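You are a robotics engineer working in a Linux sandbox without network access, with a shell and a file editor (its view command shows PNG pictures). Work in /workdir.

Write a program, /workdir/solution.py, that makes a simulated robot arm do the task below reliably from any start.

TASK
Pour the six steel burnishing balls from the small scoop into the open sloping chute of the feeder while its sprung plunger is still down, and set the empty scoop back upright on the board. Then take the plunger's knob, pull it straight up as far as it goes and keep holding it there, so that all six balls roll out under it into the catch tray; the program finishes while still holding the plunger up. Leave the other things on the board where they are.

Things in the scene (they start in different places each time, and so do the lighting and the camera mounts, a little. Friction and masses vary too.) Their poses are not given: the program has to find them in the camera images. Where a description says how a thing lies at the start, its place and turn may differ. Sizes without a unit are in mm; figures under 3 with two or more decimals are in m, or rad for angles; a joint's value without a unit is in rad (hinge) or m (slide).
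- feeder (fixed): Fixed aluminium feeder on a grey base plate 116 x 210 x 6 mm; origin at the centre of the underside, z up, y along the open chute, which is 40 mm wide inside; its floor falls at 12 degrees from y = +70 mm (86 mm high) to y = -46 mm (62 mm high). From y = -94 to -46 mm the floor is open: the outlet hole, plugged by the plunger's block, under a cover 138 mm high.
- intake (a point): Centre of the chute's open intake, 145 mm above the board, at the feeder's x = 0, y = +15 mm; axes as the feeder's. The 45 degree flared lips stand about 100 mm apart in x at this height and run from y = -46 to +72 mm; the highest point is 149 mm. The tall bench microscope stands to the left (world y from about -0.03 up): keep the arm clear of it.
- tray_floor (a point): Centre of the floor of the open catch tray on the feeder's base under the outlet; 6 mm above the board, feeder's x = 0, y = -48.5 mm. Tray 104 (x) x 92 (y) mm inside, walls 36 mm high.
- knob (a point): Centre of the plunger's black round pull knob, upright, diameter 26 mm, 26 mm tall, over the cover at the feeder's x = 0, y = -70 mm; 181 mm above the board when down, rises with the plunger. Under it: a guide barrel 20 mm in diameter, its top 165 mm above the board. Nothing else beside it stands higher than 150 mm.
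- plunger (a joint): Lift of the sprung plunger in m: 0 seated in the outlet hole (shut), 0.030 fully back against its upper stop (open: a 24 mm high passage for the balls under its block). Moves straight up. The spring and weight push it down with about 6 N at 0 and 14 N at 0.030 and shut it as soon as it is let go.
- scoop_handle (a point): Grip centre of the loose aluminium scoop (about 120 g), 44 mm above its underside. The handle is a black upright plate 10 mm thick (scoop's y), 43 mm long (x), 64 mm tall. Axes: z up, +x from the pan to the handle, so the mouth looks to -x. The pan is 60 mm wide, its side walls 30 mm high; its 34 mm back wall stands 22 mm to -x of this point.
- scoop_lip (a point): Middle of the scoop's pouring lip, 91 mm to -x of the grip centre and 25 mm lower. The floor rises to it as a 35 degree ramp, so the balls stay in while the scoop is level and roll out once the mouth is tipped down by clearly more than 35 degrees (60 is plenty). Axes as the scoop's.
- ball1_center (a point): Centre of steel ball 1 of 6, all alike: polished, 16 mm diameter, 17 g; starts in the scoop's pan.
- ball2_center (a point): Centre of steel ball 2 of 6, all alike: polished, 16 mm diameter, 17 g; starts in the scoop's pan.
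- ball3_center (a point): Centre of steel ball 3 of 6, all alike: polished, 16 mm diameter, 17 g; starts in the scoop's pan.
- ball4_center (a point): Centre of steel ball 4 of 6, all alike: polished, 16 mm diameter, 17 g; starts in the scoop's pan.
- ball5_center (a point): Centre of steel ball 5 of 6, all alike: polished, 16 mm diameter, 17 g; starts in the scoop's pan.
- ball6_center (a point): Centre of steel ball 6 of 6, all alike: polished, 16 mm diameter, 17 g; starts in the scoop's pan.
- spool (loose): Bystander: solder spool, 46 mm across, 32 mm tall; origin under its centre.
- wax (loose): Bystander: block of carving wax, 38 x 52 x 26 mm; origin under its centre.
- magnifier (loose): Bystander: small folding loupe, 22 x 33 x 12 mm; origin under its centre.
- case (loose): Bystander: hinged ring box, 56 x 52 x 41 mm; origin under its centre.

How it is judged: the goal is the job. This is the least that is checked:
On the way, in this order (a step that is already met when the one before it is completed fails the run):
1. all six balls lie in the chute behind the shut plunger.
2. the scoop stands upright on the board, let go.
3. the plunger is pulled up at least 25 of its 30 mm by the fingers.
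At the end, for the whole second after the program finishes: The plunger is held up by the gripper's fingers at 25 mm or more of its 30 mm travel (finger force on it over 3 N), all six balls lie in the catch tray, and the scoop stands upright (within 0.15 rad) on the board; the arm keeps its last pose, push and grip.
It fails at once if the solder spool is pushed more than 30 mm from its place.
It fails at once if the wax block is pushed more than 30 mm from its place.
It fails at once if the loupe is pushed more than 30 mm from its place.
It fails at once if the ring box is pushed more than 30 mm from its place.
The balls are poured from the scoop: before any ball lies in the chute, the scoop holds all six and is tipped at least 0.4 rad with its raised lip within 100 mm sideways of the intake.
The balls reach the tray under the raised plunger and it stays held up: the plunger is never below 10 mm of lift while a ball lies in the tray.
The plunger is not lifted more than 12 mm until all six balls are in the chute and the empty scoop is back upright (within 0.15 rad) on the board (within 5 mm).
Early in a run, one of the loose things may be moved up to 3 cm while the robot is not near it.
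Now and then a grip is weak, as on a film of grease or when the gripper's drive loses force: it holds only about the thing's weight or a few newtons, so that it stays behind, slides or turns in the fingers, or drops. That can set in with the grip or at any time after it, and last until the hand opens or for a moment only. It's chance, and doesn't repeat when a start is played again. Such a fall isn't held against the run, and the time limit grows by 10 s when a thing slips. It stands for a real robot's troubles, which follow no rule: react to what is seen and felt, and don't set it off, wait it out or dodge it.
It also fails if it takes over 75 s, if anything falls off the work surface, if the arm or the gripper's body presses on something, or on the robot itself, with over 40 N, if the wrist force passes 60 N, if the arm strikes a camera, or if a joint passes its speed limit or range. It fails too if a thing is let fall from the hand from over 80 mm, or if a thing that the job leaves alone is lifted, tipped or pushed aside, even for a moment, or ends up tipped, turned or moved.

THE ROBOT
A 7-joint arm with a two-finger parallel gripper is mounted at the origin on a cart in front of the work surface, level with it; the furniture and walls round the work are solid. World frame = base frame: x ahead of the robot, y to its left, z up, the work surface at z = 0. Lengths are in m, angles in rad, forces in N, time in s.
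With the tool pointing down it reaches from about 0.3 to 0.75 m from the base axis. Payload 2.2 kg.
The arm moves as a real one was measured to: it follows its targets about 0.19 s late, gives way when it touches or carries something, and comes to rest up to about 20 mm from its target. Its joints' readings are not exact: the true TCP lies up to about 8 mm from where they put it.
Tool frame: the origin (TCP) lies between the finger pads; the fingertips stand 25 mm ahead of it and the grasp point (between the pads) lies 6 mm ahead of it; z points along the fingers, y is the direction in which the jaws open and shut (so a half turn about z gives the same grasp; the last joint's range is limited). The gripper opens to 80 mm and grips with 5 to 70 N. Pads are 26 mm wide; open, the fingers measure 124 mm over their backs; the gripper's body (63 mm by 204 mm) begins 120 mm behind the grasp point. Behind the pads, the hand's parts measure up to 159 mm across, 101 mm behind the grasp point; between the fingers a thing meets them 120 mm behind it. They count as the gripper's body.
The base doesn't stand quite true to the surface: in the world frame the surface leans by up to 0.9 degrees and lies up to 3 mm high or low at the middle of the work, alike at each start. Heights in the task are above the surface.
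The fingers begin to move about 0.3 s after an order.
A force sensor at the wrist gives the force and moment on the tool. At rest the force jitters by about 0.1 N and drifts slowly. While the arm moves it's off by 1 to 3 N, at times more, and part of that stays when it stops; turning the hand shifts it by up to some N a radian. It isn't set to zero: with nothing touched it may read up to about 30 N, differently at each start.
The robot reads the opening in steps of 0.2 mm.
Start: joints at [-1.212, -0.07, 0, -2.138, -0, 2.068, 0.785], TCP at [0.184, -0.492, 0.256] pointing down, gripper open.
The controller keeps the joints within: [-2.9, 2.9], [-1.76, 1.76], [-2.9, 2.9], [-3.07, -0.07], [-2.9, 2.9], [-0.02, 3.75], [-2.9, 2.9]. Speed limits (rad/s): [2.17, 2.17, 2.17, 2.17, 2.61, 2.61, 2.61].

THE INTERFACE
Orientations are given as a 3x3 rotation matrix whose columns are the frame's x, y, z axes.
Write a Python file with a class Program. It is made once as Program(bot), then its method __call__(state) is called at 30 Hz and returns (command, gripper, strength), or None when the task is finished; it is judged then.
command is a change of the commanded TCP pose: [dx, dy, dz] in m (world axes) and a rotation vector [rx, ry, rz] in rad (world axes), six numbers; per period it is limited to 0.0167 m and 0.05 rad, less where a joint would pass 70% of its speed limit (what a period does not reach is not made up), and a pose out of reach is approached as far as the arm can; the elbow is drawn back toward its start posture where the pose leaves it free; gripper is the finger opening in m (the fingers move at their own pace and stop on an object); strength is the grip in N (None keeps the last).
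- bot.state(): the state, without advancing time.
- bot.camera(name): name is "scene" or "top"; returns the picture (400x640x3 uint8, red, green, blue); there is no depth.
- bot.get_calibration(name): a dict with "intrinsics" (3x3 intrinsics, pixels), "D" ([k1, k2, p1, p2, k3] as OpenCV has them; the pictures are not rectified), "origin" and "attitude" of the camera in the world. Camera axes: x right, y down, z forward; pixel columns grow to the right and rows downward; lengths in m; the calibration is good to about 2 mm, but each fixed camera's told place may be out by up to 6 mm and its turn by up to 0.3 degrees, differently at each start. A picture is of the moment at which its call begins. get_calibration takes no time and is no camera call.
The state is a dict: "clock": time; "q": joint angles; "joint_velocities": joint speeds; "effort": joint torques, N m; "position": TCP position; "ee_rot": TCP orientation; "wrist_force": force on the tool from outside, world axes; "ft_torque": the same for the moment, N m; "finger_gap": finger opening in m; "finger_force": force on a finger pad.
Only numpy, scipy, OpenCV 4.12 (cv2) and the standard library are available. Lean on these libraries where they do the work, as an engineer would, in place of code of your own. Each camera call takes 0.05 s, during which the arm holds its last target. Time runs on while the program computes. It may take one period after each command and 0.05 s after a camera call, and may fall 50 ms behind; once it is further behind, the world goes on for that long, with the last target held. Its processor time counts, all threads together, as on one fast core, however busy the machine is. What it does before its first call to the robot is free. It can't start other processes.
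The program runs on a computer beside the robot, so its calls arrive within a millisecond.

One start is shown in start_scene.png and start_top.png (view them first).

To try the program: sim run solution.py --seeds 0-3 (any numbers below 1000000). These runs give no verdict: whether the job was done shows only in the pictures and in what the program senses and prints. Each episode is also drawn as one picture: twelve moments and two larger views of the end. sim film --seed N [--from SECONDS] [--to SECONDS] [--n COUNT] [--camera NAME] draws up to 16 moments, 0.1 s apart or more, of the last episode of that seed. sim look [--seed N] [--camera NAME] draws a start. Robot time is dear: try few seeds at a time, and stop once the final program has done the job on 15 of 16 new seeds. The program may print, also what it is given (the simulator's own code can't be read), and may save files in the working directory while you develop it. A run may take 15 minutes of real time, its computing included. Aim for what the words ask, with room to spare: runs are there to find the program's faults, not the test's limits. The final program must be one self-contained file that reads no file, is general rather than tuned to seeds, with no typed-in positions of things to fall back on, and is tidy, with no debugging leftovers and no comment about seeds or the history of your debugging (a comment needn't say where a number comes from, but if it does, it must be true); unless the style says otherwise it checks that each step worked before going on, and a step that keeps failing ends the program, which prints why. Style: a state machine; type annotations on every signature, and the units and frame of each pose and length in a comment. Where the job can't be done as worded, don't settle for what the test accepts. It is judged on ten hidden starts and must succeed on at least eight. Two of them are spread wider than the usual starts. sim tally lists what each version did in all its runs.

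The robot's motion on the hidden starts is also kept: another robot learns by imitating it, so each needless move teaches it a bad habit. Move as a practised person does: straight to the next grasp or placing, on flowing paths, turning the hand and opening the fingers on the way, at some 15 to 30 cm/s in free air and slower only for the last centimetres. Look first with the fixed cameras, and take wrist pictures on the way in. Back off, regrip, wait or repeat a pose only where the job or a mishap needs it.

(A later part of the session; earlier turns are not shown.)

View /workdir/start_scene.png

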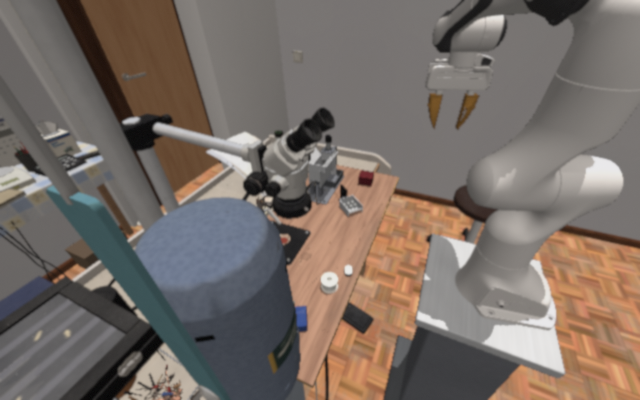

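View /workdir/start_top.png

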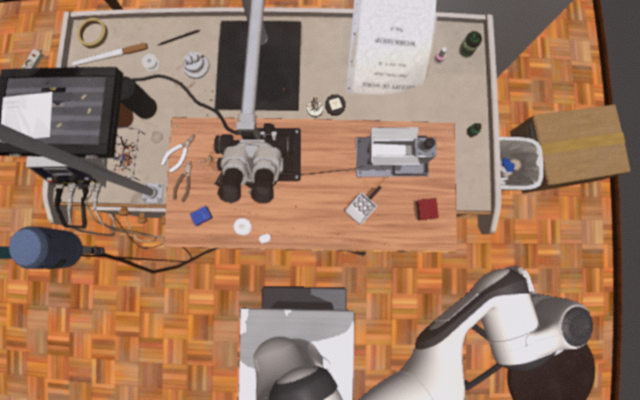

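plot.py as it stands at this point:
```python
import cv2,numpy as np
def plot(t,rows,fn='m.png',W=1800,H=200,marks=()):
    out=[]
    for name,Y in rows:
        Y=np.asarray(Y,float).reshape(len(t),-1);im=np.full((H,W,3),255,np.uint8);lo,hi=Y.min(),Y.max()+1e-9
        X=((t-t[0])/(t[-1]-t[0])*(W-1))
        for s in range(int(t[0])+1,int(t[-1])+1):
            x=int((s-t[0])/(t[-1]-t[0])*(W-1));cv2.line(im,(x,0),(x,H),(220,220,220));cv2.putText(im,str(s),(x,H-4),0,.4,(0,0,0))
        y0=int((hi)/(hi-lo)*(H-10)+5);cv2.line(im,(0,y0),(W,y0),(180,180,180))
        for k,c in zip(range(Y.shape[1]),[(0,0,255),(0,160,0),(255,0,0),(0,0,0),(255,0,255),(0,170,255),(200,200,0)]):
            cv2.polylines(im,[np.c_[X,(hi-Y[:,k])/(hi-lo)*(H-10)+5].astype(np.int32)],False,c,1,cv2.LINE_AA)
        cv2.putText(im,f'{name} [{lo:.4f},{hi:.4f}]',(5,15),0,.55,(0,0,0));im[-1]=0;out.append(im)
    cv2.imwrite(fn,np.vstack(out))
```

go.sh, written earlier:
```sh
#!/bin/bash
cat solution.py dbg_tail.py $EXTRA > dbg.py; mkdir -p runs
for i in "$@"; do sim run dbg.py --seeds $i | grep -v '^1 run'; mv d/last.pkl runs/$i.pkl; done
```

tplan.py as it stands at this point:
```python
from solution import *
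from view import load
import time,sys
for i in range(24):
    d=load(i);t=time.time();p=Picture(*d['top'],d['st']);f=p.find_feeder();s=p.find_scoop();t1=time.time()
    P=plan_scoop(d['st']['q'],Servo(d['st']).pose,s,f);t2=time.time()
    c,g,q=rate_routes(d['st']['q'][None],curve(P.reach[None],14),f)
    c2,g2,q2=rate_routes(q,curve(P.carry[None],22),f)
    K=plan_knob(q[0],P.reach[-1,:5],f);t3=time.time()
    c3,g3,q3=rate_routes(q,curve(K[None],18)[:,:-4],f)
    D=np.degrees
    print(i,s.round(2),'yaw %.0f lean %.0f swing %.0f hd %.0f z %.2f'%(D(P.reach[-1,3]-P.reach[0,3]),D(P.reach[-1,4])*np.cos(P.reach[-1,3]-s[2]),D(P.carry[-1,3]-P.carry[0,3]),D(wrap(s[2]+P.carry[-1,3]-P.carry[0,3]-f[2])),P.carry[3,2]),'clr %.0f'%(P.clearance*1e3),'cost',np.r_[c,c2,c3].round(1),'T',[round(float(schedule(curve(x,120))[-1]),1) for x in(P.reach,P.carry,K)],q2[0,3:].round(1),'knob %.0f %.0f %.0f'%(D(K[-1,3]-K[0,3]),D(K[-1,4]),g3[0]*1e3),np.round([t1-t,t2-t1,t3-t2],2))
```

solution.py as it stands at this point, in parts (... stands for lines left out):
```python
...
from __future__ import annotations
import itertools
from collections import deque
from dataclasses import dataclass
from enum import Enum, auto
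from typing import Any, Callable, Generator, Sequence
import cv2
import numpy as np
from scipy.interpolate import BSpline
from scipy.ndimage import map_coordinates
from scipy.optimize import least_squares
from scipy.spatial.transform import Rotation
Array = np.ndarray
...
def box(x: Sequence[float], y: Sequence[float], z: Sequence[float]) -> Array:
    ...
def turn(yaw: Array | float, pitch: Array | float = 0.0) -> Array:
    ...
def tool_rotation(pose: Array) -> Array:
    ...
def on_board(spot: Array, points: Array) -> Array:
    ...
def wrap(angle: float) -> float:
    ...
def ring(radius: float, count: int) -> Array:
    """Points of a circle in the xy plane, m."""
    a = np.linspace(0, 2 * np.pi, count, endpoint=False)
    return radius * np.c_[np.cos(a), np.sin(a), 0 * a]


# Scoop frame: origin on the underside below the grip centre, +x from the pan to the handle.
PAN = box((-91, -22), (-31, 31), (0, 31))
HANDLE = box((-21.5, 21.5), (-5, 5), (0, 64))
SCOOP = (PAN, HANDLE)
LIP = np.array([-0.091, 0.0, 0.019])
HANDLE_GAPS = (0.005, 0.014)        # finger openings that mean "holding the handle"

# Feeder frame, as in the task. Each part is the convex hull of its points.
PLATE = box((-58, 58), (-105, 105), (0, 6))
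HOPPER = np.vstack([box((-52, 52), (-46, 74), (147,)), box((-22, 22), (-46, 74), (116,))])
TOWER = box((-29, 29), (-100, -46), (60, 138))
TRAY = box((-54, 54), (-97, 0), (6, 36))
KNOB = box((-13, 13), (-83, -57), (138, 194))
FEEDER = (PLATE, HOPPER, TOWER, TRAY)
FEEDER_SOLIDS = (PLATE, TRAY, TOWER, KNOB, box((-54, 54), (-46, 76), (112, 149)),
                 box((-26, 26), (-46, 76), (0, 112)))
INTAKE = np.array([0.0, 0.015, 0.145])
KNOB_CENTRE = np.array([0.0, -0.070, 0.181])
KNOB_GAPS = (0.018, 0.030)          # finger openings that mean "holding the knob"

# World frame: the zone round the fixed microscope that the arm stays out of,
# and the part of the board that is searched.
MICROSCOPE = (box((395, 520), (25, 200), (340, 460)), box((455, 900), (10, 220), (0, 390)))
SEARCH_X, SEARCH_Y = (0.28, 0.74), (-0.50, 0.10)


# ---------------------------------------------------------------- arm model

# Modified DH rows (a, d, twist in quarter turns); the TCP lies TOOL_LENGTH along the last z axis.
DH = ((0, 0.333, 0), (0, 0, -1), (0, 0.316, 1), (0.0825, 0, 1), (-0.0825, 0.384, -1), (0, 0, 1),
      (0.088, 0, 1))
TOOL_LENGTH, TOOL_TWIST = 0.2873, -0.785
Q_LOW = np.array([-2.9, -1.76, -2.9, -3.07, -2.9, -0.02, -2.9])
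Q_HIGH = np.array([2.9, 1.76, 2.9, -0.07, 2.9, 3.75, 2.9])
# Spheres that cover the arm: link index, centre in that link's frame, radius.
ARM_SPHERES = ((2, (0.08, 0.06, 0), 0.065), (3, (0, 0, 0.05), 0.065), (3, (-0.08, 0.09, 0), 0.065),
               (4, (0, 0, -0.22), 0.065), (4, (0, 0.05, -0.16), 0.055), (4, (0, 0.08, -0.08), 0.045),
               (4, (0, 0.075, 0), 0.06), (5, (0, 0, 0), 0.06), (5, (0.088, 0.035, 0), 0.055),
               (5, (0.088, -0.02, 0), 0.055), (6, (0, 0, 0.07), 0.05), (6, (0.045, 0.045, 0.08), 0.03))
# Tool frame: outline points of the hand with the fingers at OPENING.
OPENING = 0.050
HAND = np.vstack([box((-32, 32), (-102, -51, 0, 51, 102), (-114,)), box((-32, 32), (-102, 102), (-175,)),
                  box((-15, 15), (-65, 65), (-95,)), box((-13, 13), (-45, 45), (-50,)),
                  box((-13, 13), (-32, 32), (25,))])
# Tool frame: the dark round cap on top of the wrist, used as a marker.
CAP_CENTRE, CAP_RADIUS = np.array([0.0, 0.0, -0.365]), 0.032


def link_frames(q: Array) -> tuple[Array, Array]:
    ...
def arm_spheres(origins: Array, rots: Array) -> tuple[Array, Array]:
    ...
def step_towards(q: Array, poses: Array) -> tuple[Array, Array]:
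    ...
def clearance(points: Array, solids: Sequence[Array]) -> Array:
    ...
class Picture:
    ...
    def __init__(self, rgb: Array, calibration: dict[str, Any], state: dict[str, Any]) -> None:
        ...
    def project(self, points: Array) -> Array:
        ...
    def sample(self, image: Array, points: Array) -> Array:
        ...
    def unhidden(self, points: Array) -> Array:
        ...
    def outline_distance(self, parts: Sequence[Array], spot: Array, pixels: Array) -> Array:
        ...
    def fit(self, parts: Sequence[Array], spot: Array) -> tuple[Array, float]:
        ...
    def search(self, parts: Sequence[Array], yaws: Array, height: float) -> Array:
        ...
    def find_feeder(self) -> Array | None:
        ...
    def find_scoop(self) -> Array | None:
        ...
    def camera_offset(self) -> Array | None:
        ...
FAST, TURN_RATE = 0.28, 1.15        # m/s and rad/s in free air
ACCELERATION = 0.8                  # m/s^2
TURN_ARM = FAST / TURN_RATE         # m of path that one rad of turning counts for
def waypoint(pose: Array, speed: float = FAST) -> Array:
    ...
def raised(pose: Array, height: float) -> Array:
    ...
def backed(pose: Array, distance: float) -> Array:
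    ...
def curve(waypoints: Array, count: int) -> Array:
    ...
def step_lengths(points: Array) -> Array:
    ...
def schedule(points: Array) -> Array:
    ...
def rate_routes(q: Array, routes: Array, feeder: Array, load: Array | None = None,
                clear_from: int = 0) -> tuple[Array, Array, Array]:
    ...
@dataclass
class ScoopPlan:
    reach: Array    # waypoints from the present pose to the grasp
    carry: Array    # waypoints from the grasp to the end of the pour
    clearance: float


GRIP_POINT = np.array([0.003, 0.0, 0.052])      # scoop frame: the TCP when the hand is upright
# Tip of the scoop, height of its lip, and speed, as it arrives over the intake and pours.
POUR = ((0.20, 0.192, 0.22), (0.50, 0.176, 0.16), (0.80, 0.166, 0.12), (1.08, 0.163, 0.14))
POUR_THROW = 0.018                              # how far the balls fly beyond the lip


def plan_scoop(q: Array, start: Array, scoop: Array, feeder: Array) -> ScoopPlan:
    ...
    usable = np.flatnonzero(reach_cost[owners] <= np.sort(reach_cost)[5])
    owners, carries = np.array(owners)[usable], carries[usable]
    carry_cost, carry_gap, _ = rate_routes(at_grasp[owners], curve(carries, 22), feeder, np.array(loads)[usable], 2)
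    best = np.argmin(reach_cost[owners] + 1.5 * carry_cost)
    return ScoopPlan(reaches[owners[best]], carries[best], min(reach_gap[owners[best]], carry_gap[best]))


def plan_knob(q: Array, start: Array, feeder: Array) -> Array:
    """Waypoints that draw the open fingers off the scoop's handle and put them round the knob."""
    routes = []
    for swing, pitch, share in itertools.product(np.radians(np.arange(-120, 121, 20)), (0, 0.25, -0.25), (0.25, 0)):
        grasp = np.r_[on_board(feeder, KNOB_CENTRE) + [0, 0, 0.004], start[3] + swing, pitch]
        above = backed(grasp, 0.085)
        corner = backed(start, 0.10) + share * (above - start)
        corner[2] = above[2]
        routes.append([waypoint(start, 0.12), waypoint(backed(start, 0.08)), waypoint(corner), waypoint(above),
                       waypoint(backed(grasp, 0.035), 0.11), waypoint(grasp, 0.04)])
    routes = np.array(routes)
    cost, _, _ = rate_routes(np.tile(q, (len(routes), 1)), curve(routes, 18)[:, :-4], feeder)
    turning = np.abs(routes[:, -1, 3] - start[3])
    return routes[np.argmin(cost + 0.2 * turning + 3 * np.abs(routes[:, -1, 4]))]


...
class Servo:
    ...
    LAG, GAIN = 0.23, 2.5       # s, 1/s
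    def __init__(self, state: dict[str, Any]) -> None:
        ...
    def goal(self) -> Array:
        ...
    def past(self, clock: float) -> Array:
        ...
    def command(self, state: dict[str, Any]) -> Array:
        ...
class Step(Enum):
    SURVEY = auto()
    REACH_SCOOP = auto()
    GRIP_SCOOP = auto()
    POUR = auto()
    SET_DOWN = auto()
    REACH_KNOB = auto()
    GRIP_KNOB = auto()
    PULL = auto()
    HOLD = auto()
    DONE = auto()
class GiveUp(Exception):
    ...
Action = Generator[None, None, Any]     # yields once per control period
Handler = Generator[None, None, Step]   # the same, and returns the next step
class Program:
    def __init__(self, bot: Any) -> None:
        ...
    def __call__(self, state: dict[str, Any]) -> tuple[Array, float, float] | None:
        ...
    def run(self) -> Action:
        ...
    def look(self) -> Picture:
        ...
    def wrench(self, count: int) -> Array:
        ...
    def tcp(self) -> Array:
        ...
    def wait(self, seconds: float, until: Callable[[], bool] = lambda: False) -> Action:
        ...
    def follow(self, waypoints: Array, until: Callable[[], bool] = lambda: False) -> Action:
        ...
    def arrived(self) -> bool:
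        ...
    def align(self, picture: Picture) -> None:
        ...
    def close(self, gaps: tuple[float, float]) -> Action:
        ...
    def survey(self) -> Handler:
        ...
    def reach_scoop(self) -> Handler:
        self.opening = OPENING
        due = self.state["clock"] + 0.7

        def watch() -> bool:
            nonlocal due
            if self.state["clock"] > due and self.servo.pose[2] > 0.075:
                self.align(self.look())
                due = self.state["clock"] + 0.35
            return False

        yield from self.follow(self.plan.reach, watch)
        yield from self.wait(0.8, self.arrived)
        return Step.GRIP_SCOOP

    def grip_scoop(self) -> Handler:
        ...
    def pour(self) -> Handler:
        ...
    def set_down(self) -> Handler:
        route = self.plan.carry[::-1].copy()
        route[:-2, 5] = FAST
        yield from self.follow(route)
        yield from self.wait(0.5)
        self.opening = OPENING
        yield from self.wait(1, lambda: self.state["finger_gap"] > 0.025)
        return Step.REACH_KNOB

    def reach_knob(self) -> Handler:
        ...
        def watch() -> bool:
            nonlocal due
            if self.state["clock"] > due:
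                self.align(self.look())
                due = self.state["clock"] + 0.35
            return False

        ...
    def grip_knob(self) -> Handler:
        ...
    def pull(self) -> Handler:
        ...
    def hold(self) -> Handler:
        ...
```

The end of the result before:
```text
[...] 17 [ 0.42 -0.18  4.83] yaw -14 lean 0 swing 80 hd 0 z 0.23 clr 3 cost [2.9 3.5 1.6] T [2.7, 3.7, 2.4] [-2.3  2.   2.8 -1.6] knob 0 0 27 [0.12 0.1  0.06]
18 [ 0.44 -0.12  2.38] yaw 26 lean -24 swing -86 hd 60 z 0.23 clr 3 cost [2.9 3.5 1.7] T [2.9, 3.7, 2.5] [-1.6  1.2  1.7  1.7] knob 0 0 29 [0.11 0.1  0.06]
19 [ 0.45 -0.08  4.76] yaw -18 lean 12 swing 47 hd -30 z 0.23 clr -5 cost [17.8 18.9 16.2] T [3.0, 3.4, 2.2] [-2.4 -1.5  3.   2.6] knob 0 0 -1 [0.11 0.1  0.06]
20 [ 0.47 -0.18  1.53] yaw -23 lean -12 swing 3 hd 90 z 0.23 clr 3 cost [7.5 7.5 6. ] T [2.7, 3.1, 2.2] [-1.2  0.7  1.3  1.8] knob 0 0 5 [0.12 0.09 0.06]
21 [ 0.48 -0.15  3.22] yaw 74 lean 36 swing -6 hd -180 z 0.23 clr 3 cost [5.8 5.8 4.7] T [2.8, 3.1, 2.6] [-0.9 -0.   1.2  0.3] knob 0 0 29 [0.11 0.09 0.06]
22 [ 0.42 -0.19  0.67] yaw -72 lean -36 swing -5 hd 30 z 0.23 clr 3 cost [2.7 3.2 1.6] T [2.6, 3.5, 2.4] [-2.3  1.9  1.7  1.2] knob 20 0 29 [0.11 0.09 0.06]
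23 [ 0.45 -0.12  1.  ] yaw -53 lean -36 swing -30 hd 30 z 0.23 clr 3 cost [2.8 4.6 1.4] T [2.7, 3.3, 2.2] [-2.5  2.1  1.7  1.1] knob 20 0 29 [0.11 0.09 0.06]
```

```bash
cd /workdir; python3 - <<'E'
import re
s=open('solution.py').read()
s=s.replace('''FEEDER_SOLIDS = (PLATE, TRAY, TOWER, KNOB, box((-54, 54), (-46, 76), (112, 149)),
                 box((-26, 26), (-46, 76), (0, 112)))''','''FEEDER_SOLIDS = (PLATE, TRAY, TOWER, KNOB, box((-36, 36), (-46, 76), (0, 130)),
                 box((-54, -38), (-46, 76), (128, 149)), box((38, 54), (-46, 76), (128, 149)),
                 box((-54, 54), (68, 76), (112, 149)))''')
s=s.replace('''# Tool frame: outline points of the hand with the fingers at OPENING.
OPENING = 0.050''','''HANDLE_OPENING, KNOB_OPENING = 0.040, 0.058
# Tool frame: outline points of the hand with the fingers at HANDLE_OPENING.''')
s=s.replace('box((-15, 15), (-65, 65), (-95,)), box((-13, 13), (-45, 45), (-50,)),','box((-15, 15), (-60, 60), (-95,)), box((-13, 13), (-42, 42), (-50,)),').replace('(-32, 32), (25,)','(-27, 27), (25,)')
a=s.index('GRIP_POINT =');b=s.index('def plan_knob')
s=s[:a]+'''GRIP_HEIGHTS = (0.052, 0.061)       # of the TCP above the scoop's underside: usual, and beside the feeder
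LEANS = np.radians([0, 10, -10, 20, -20, 30, -30, 38, -38])     # of the hand, away from the pan
HEADINGS = np.radians([-30, 0, 30, 60, 90, 120, 180])           # of the scoop as it pours, feeder frame
# Tip of the scoop, height of its lip, and speed, as it arrives over the intake and pours.
POUR = ((0.20, 0.192, 0.22), (0.50, 0.176, 0.16), (0.80, 0.166, 0.12), (1.08, 0.163, 0.14))
POUR_THROW = 0.018                  # how far the balls fly beyond the lip


def reach_route(start: Array, grasp: Array) -> list[Array]:
    above = backed(grasp, 0.13)
    midway = 0.35 * start + 0.65 * above
    midway[:3] = *(start + above)[:2] / 2, max(above[2], min(start[2], 0.24))
    return [waypoint(start), waypoint(midway), waypoint(above), waypoint(backed(grasp, 0.05), 0.13),
            waypoint(grasp, 0.04)]


def carry_routes(grasp: Array, scoop: Array, feeder: Array) -> list[list[Array]]:
    """Ways to lift the scoop from its spot, swing it over the intake and tip it about its lip."""
    lip_to_tcp = (grasp[:3] - on_board(scoop, LIP)) @ turn(scoop[2])        # scoop frame
    side = np.sign(np.cos(grasp[3] - scoop[2]))
    routes = []
    for heading in feeder[2] + HEADINGS:
        target = on_board(feeder, INTAKE) + POUR_THROW * turn(heading)[:, 0]
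        pour = [waypoint(np.r_[np.r_[target[:2], height] + turn(heading, -tip) @ lip_to_tcp,
                               grasp[3] + wrap(heading - scoop[2]), grasp[4] - side * tip], speed)
                for tip, height, speed in POUR]
        arrival = pour[0][:5]
        for share, height in ((0.3, 0.23), (0.0, 0.25), (0.0, 0.31)):
            corner = grasp + share * (arrival - grasp)
            corner[2] = height
            routes.append([waypoint(grasp, 0.05), waypoint(raised(grasp, 0.03), 0.08), waypoint(raised(grasp, 0.10)),
                           waypoint(corner), waypoint(0.4 * corner + 0.6 * arrival), *pour])
    return routes


def plan_scoop(q: Array, start: Array, scoop: Array, feeder: Array) -> ScoopPlan:
    """Choose the grasp, the heading of the pour and the arc between them."""
    nearest = wrap(2 * (scoop[2] - start[3])) / 2
    reaches = []
    for swing, lean, height in itertools.product((nearest, nearest - np.copysign(np.pi, nearest)), LEANS, GRIP_HEIGHTS):
        yaw = start[3] + swing
        grip = np.array([0.003 + 0.018 * max(np.sin(lean), 0), 0, height])      # fingertips clear the back wall
        reaches.append(reach_route(start, np.r_[on_board(scoop, grip), yaw, lean * np.sign(np.cos(yaw - scoop[2]))]))
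    reaches = np.array(reaches)
    reach_cost, reach_gap, at_grasp = rate_routes(np.tile(q, (len(reaches), 1)), curve(reaches, 14), feeder)
    reach_cost += 1.2 * np.abs(reaches[:, -1, 4]) + 120 * reaches[:, -1, 2]
    outline = on_board(scoop, np.vstack([box((-91, -56, -22), (-31, 31), (0,)),
                                         box((-91,), (-31, 0, 31), (30,)), HANDLE[4:]]))
    owners, carries, loads = [], [], []
    for index in np.argsort(reach_cost)[:7]:
        grasp = reaches[index, -1, :5]
        routes = carry_routes(grasp, scoop, feeder)
        carries += routes
        owners += [index] * len(routes)
        loads += [(outline - grasp[:3]) @ tool_rotation(grasp)] * len(routes)
    carries = np.array(carries)
    carry_cost, carry_gap, _ = rate_routes(at_grasp[owners], curve(carries, 22), feeder, np.array(loads), 2)
    best = np.argmin(reach_cost[owners] + 1.5 * carry_cost)
    return ScoopPlan(reaches[owners[best]], carries[best], min(reach_gap[owners[best]], carry_gap[best]))


'''+s[b:]
s=s.replace('''        self.opening = OPENING
        due''','''        self.opening = HANDLE_OPENING
        due''').replace('self.opening = OPENING','self.opening = HANDLE_OPENING')
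s=s.replace('''            if self.state["clock"] > due:
                self.align''','''            if self.state["clock"] > due:
                self.opening = KNOB_OPENING
                self.align''')
s=s.replace("Q_LOW = np.array([-2.9, -1.76, -2.9, -3.07, -2.9, -0.02, -2.9])","Q_LOW = np.array([-2.9, -1.76, -2.9, -3.07, -2.9, 0.7, -2.9])       # joint 6: the hand stays off the forearm")
open('solution.py','w').write(s)
E
sed -i "s/'clr %.0f'%(P.clearance\*1e3)/'h %.3f clr %.0f'%(P.reach[-1,2],P.clearance*1e3)/" tplan.py; OMP_NUM_THREADS=1 python3 tplan.py; ./go.sh 7
```

```text
0 [ 0.49 -0.24  5.52] yaw 26 lean 0 swing 122 hd 90 z 0.23 h 0.052 clr 8 cost [2.7 4.  1.4] T [2.7, 4.2, 2.2] [-1.1  0.5  1.4 -1.2] knob 0 0 20 [0.12 0.1  0.06]
1 [ 0.36 -0.22  2.07] yaw 8 lean 0 swing -18 hd 90 z 0.23 h 0.052 clr 8 cost [2.5 3.  1.6] T [2.5, 3.3, 2.4] [-1.1  0.4  1.2  1.8] knob 0 0 26 [0.12 0.1  0.06]
2 [ 0.51 -0.13  0.67] yaw -72 lean -30 swing 42 hd 90 z 0.23 h 0.052 clr 8 cost [2.9 2.9 1.5] T [2.9, 3.2, 2.3] [-1.1  0.9  1.2  1.9] knob 20 0 18 [0.12 0.1  0.06]
3 [ 0.36 -0.25  2.72] yaw 45 lean 10 swing -64 hd 90 z 0.23 h 0.052 clr 8 cost [2.4 4.  1.7] T [2.4, 3.5, 2.6] [-0.9  0.3  1.2  1.9] knob 0 0 26 [0.11 0.1  0.06]
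4 [ 0.42 -0.33  4.48] yaw -34 lean 10 swing 93 hd 0 z 0.23 h 0.052 clr 6 cost [2.3 4.1 1.4] T [2.3, 3.8, 2.2] [-2.3  0.4  3.3 -0.1] knob 0 0 25 [0.11 0.1  0.06]
5 [ 0.4  -0.2   4.52] yaw -31 lean 20 swing 111 hd 0 z 0.23 h 0.052 clr 6 cost [2.5 3.8 1.4] T [2.5, 4.1, 2.2] [-2.4  1.2  2.7 -0.7] knob 0 0 21 [0.1  0.1  0.06]
6 [ 0.44 -0.17  4.69] yaw -22 lean 10 swing 89 hd 0 z 0.23 h 0.052 clr 6 cost [2.7 3.5 1.5] T [2.7, 3.8, 2.4] [-2.3  0.4  3.3 -0.1] knob 0 0 26 [0.11 0.1  0.06]
7 [ 0.45 -0.21  0.22] yaw 82 lean 0 swing 71 hd 90 z 0.23 h 0.052 clr 8 cost [2.8 3.7 1.5] T [2.7, 3.5, 2.3] [-0.9  0.5  1.3 -1.3] knob 0 0 26 [0.11 0.1  0.06]
8 [ 0.4  -0.28  4.21] yaw -49 lean 0 swing 125 hd 0 z 0.23 h 0.052 clr 6 cost [2.4 4.  1.4] T [2.4, 4.3, 2.3] [-2.4  2.   2.6 -1.5] knob 0 0 27 [0.11 0.1  0.07]
9 [ 0.41 -0.15  2.78] yaw 49 lean -30 swing -153 hd 0 z 0.23 h 0.052 clr 6 cost [2.8 4.5 1.6] T [2.8, 4.7, 2.4] [-2.3  2.4  2.   1. ] knob 0 0 26 [0.11 0.1  0.06]
10 [ 0.43 -0.26  0.82] yaw -63 lean -10 swing 35 hd 90 z 0.23 h 0.052 clr 8 cost [2.5 3.1 1.4] T [2.5, 3.4, 2.2] [-1.5  0.7  1.5  1.8] knob 20 0 26 [0.12 0.1  0.06]
11 [ 0.39 -0.25  4.55] yaw -30 lean 0 swing 178 hd 90 z 0.23 h 0.052 clr 8 cost [2.5 4.8 1.5] T [2.4, 5.1, 2.3] [-1.3  0.6  1.5 -1.3] knob 0 0 27 [0.11 0.1  0.06]
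12 [ 0.48 -0.3   5.95] yaw 50 lean -30 swing 42 hd 30 z 0.31 h 0.052 clr 3 cost [2.5 5.2 1.3] T [2.5, 3.8, 2.1] [-2.6  2.2  1.8 -2. ] knob 0 0 25 [0.11 0.1  0.06]
13 [ 0.5  -0.06  0.87] yaw -61 lean -38 swing -56 hd 0 z 0.23 h 0.052 clr 6 cost [3.6 4.4 2.3] T [3.0, 3.5, 2.5] [-2.4  2.7  1.8  0.9] knob 20 0 26 [0.11 0.1  0.06]
14 [ 0.39 -0.19  2.83] yaw 52 lean 10 swing -68 hd 90 z 0.25 h 0.052 clr 8 cost [2.6 4.6 1.7] T [2.6, 3.7, 2.6] [-0.8  0.2  1.2  1.9] knob 0 0 26 [0.11 0.1  0.06]
15 [ 0.5  -0.22  1.37] yaw -32 lean 0 swing 1 hd 90 z 0.25 h 0.061 clr 8 cost [5.7 5.8 4.2] T [2.8, 3.2, 2.2] [-1.2  0.5  1.5  1.9] knob 0 0 8 [0.12 0.1  0.06]
16 [ 0.52 -0.33  1.46] yaw -27 lean 0 swing 3 hd 90 z 0.31 h 0.052 clr 8 cost [2.6 3.6 1.2] T [2.6, 3.9, 2.0] [-1.5  0.6  1.5  1.8] knob 0 0 27 [0.11 0.1  0.06]
17 [ 0.42 -0.18  4.83] yaw -14 lean 0 swing 80 hd 0 z 0.23 h 0.052 clr 6 cost [2.9 3.5 1.6] T [2.7, 3.7, 2.4] [-2.3  2.   2.8 -1.6] knob 0 0 26 [0.12 0.1  0.06]
18 [ 0.44 -0.12  2.38] yaw 26 lean -20 swing -56 hd 90 z 0.23 h 0.052 clr 8 cost [3.1 5.6 1.8] T [2.9, 3.4, 2.5] [-0.6  0.8  1.1  2. ] knob 0 0 26 [0.11 0.1  0.06]
19 [ 0.45 -0.08  4.76] yaw -18 lean 20 swing 77 hd 0 z 0.23 h 0.052 clr -5 cost [14.8 18.1 13.2] T [2.9, 3.6, 2.2] [-2.5  0.9  3.  -0.1] knob 0 0 -2 [0.11 0.1  0.06]
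20 [ 0.47 -0.18  1.53] yaw -23 lean -20 swing 3 hd 90 z 0.23 h 0.052 clr 8 cost [4.2 4.3 2.8] T [2.7, 3.1, 2.2] [-1.1  0.7  1.2  1.8] knob 0 0 11 [0.12 0.1  0.06]
21 [ 0.48 -0.15  3.22] yaw 74 lean 30 swing -6 hd -180 z 0.23 h 0.052 clr 6 cost [4.4 7.5 1.8] T [2.8, 3.1, 2.6] [-0.4 -0.1  1.   0.3] knob 0 0 26 [0.11 0.1  0.06]
22 [ 0.42 -0.19  0.67] yaw -72 lean -10 swing 55 hd 90 z 0.23 h 0.052 clr 8 cost [2.7 4.3 1.4] T [2.6, 3.4, 2.3] [-1.3  0.6  1.4  1.8] knob 40 0 26 [0.11 0.1  0.06]
23 [ 0.45 -0.12  1.  ] yaw -53 lean -38 swing -30 hd 30 z 0.23 h 0.052 clr 3 cost [2.8 4.4 1.4] T [2.7, 3.3, 2.3] [-2.5  2.1  1.7  1.1] knob 20 0 26 [0.12 0.1  0.06]
seed 7: ran (20.58 s, 0.23 s of it while the program computed)
  peaks (forces smoothed over 0.04 s; joint_speed as a share of its limit): {'wrist_N': 25.15, 'joint_speed': 0.53}
  printed:
    0.00 SURVEY gap 80.5 off [0. 0.] err [-0. -0.  0.]
    0.32 REACH_SCOOP gap 80.5 off [0. 0.] err [-1.3 -1.4  0.1]
    3.18 GRIP_SCOOP gap 40.0 off [-2.2 -1. ] err [ 0.6 -0.1  2.4]
    3.85 POUR gap 8.1 off [-2.2 -1. ] err [ 0.6 -1.6 -1. ]
    7.88 SET_DOWN gap 7.9 off [-2.2 -1. ] err [ 5.8 -1.5 -1.1]
    11.85 REACH_KNOB gap 26.8 off [-2.2 -1. ] err [ 1.5 -1.4 -1.5]
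    15.02 GRIP_KNOB gap 57.9 off [-2.8  1. ] err [ 2.7 -2.5 -3.4]
    15.75 PULL gap 22.4 off [-2.8  1. ] err [-0.3 -4.4 -0.1]
    17.68 HOLD gap 22.4 off [-2.8  1. ] err [ -0.4  -4.6 -45. ]
    19.18 DONE gap 22.4 off [-2.8  1. ] err [ -0.4  -4.6 -44.9]
seed 7 drawn, picture: /workdir/pics/film_28_7.png
```

View /workdir/pics/film_28_7.png

```bash
cd /workdir; cat > pl.py <<'E'
import pickle,sys;from plot import *
d=pickle.load(open(f'runs/{sys.argv[1]}.pkl','rb'));l=d['log']
if len(sys.argv)>2: l=[a for a in l if float(sys.argv[2])<a[0]['clock']<float(sys.argv[3])]
g=lambda k:np.array([a[0][k] for a in l]);t=g('clock');c=np.array([a[1] for a in l]);p=g('position')
F=g('wrist_force');M=g('ft_torque');R=g('ee_rot')
cd=np.c_[[np.interp(t-.23,t,c[:,k]) for k in range(3)]].T
plot(t,[('z',np.c_[c[:,2],p[:,2]]),('speed',np.r_[0,np.linalg.norm(np.diff(p,axis=0),axis=1)/np.diff(t)]),('ang',c[:,3:]),('err',np.clip(p-cd,-.02,.02)),('trim',np.array([a[2][:3] for a in l])),('F',F-F[0]),('F',np.clip(F-F[0],-5,5)),('Mt',np.clip(np.einsum('nij,ni->nj',R,M-M[0]),-.4,.4)),('gap/ff',np.c_[g('finger_gap')*1e3,g('finger_force')])])
E
python3 pl.py 7
```

View /workdir/m.png

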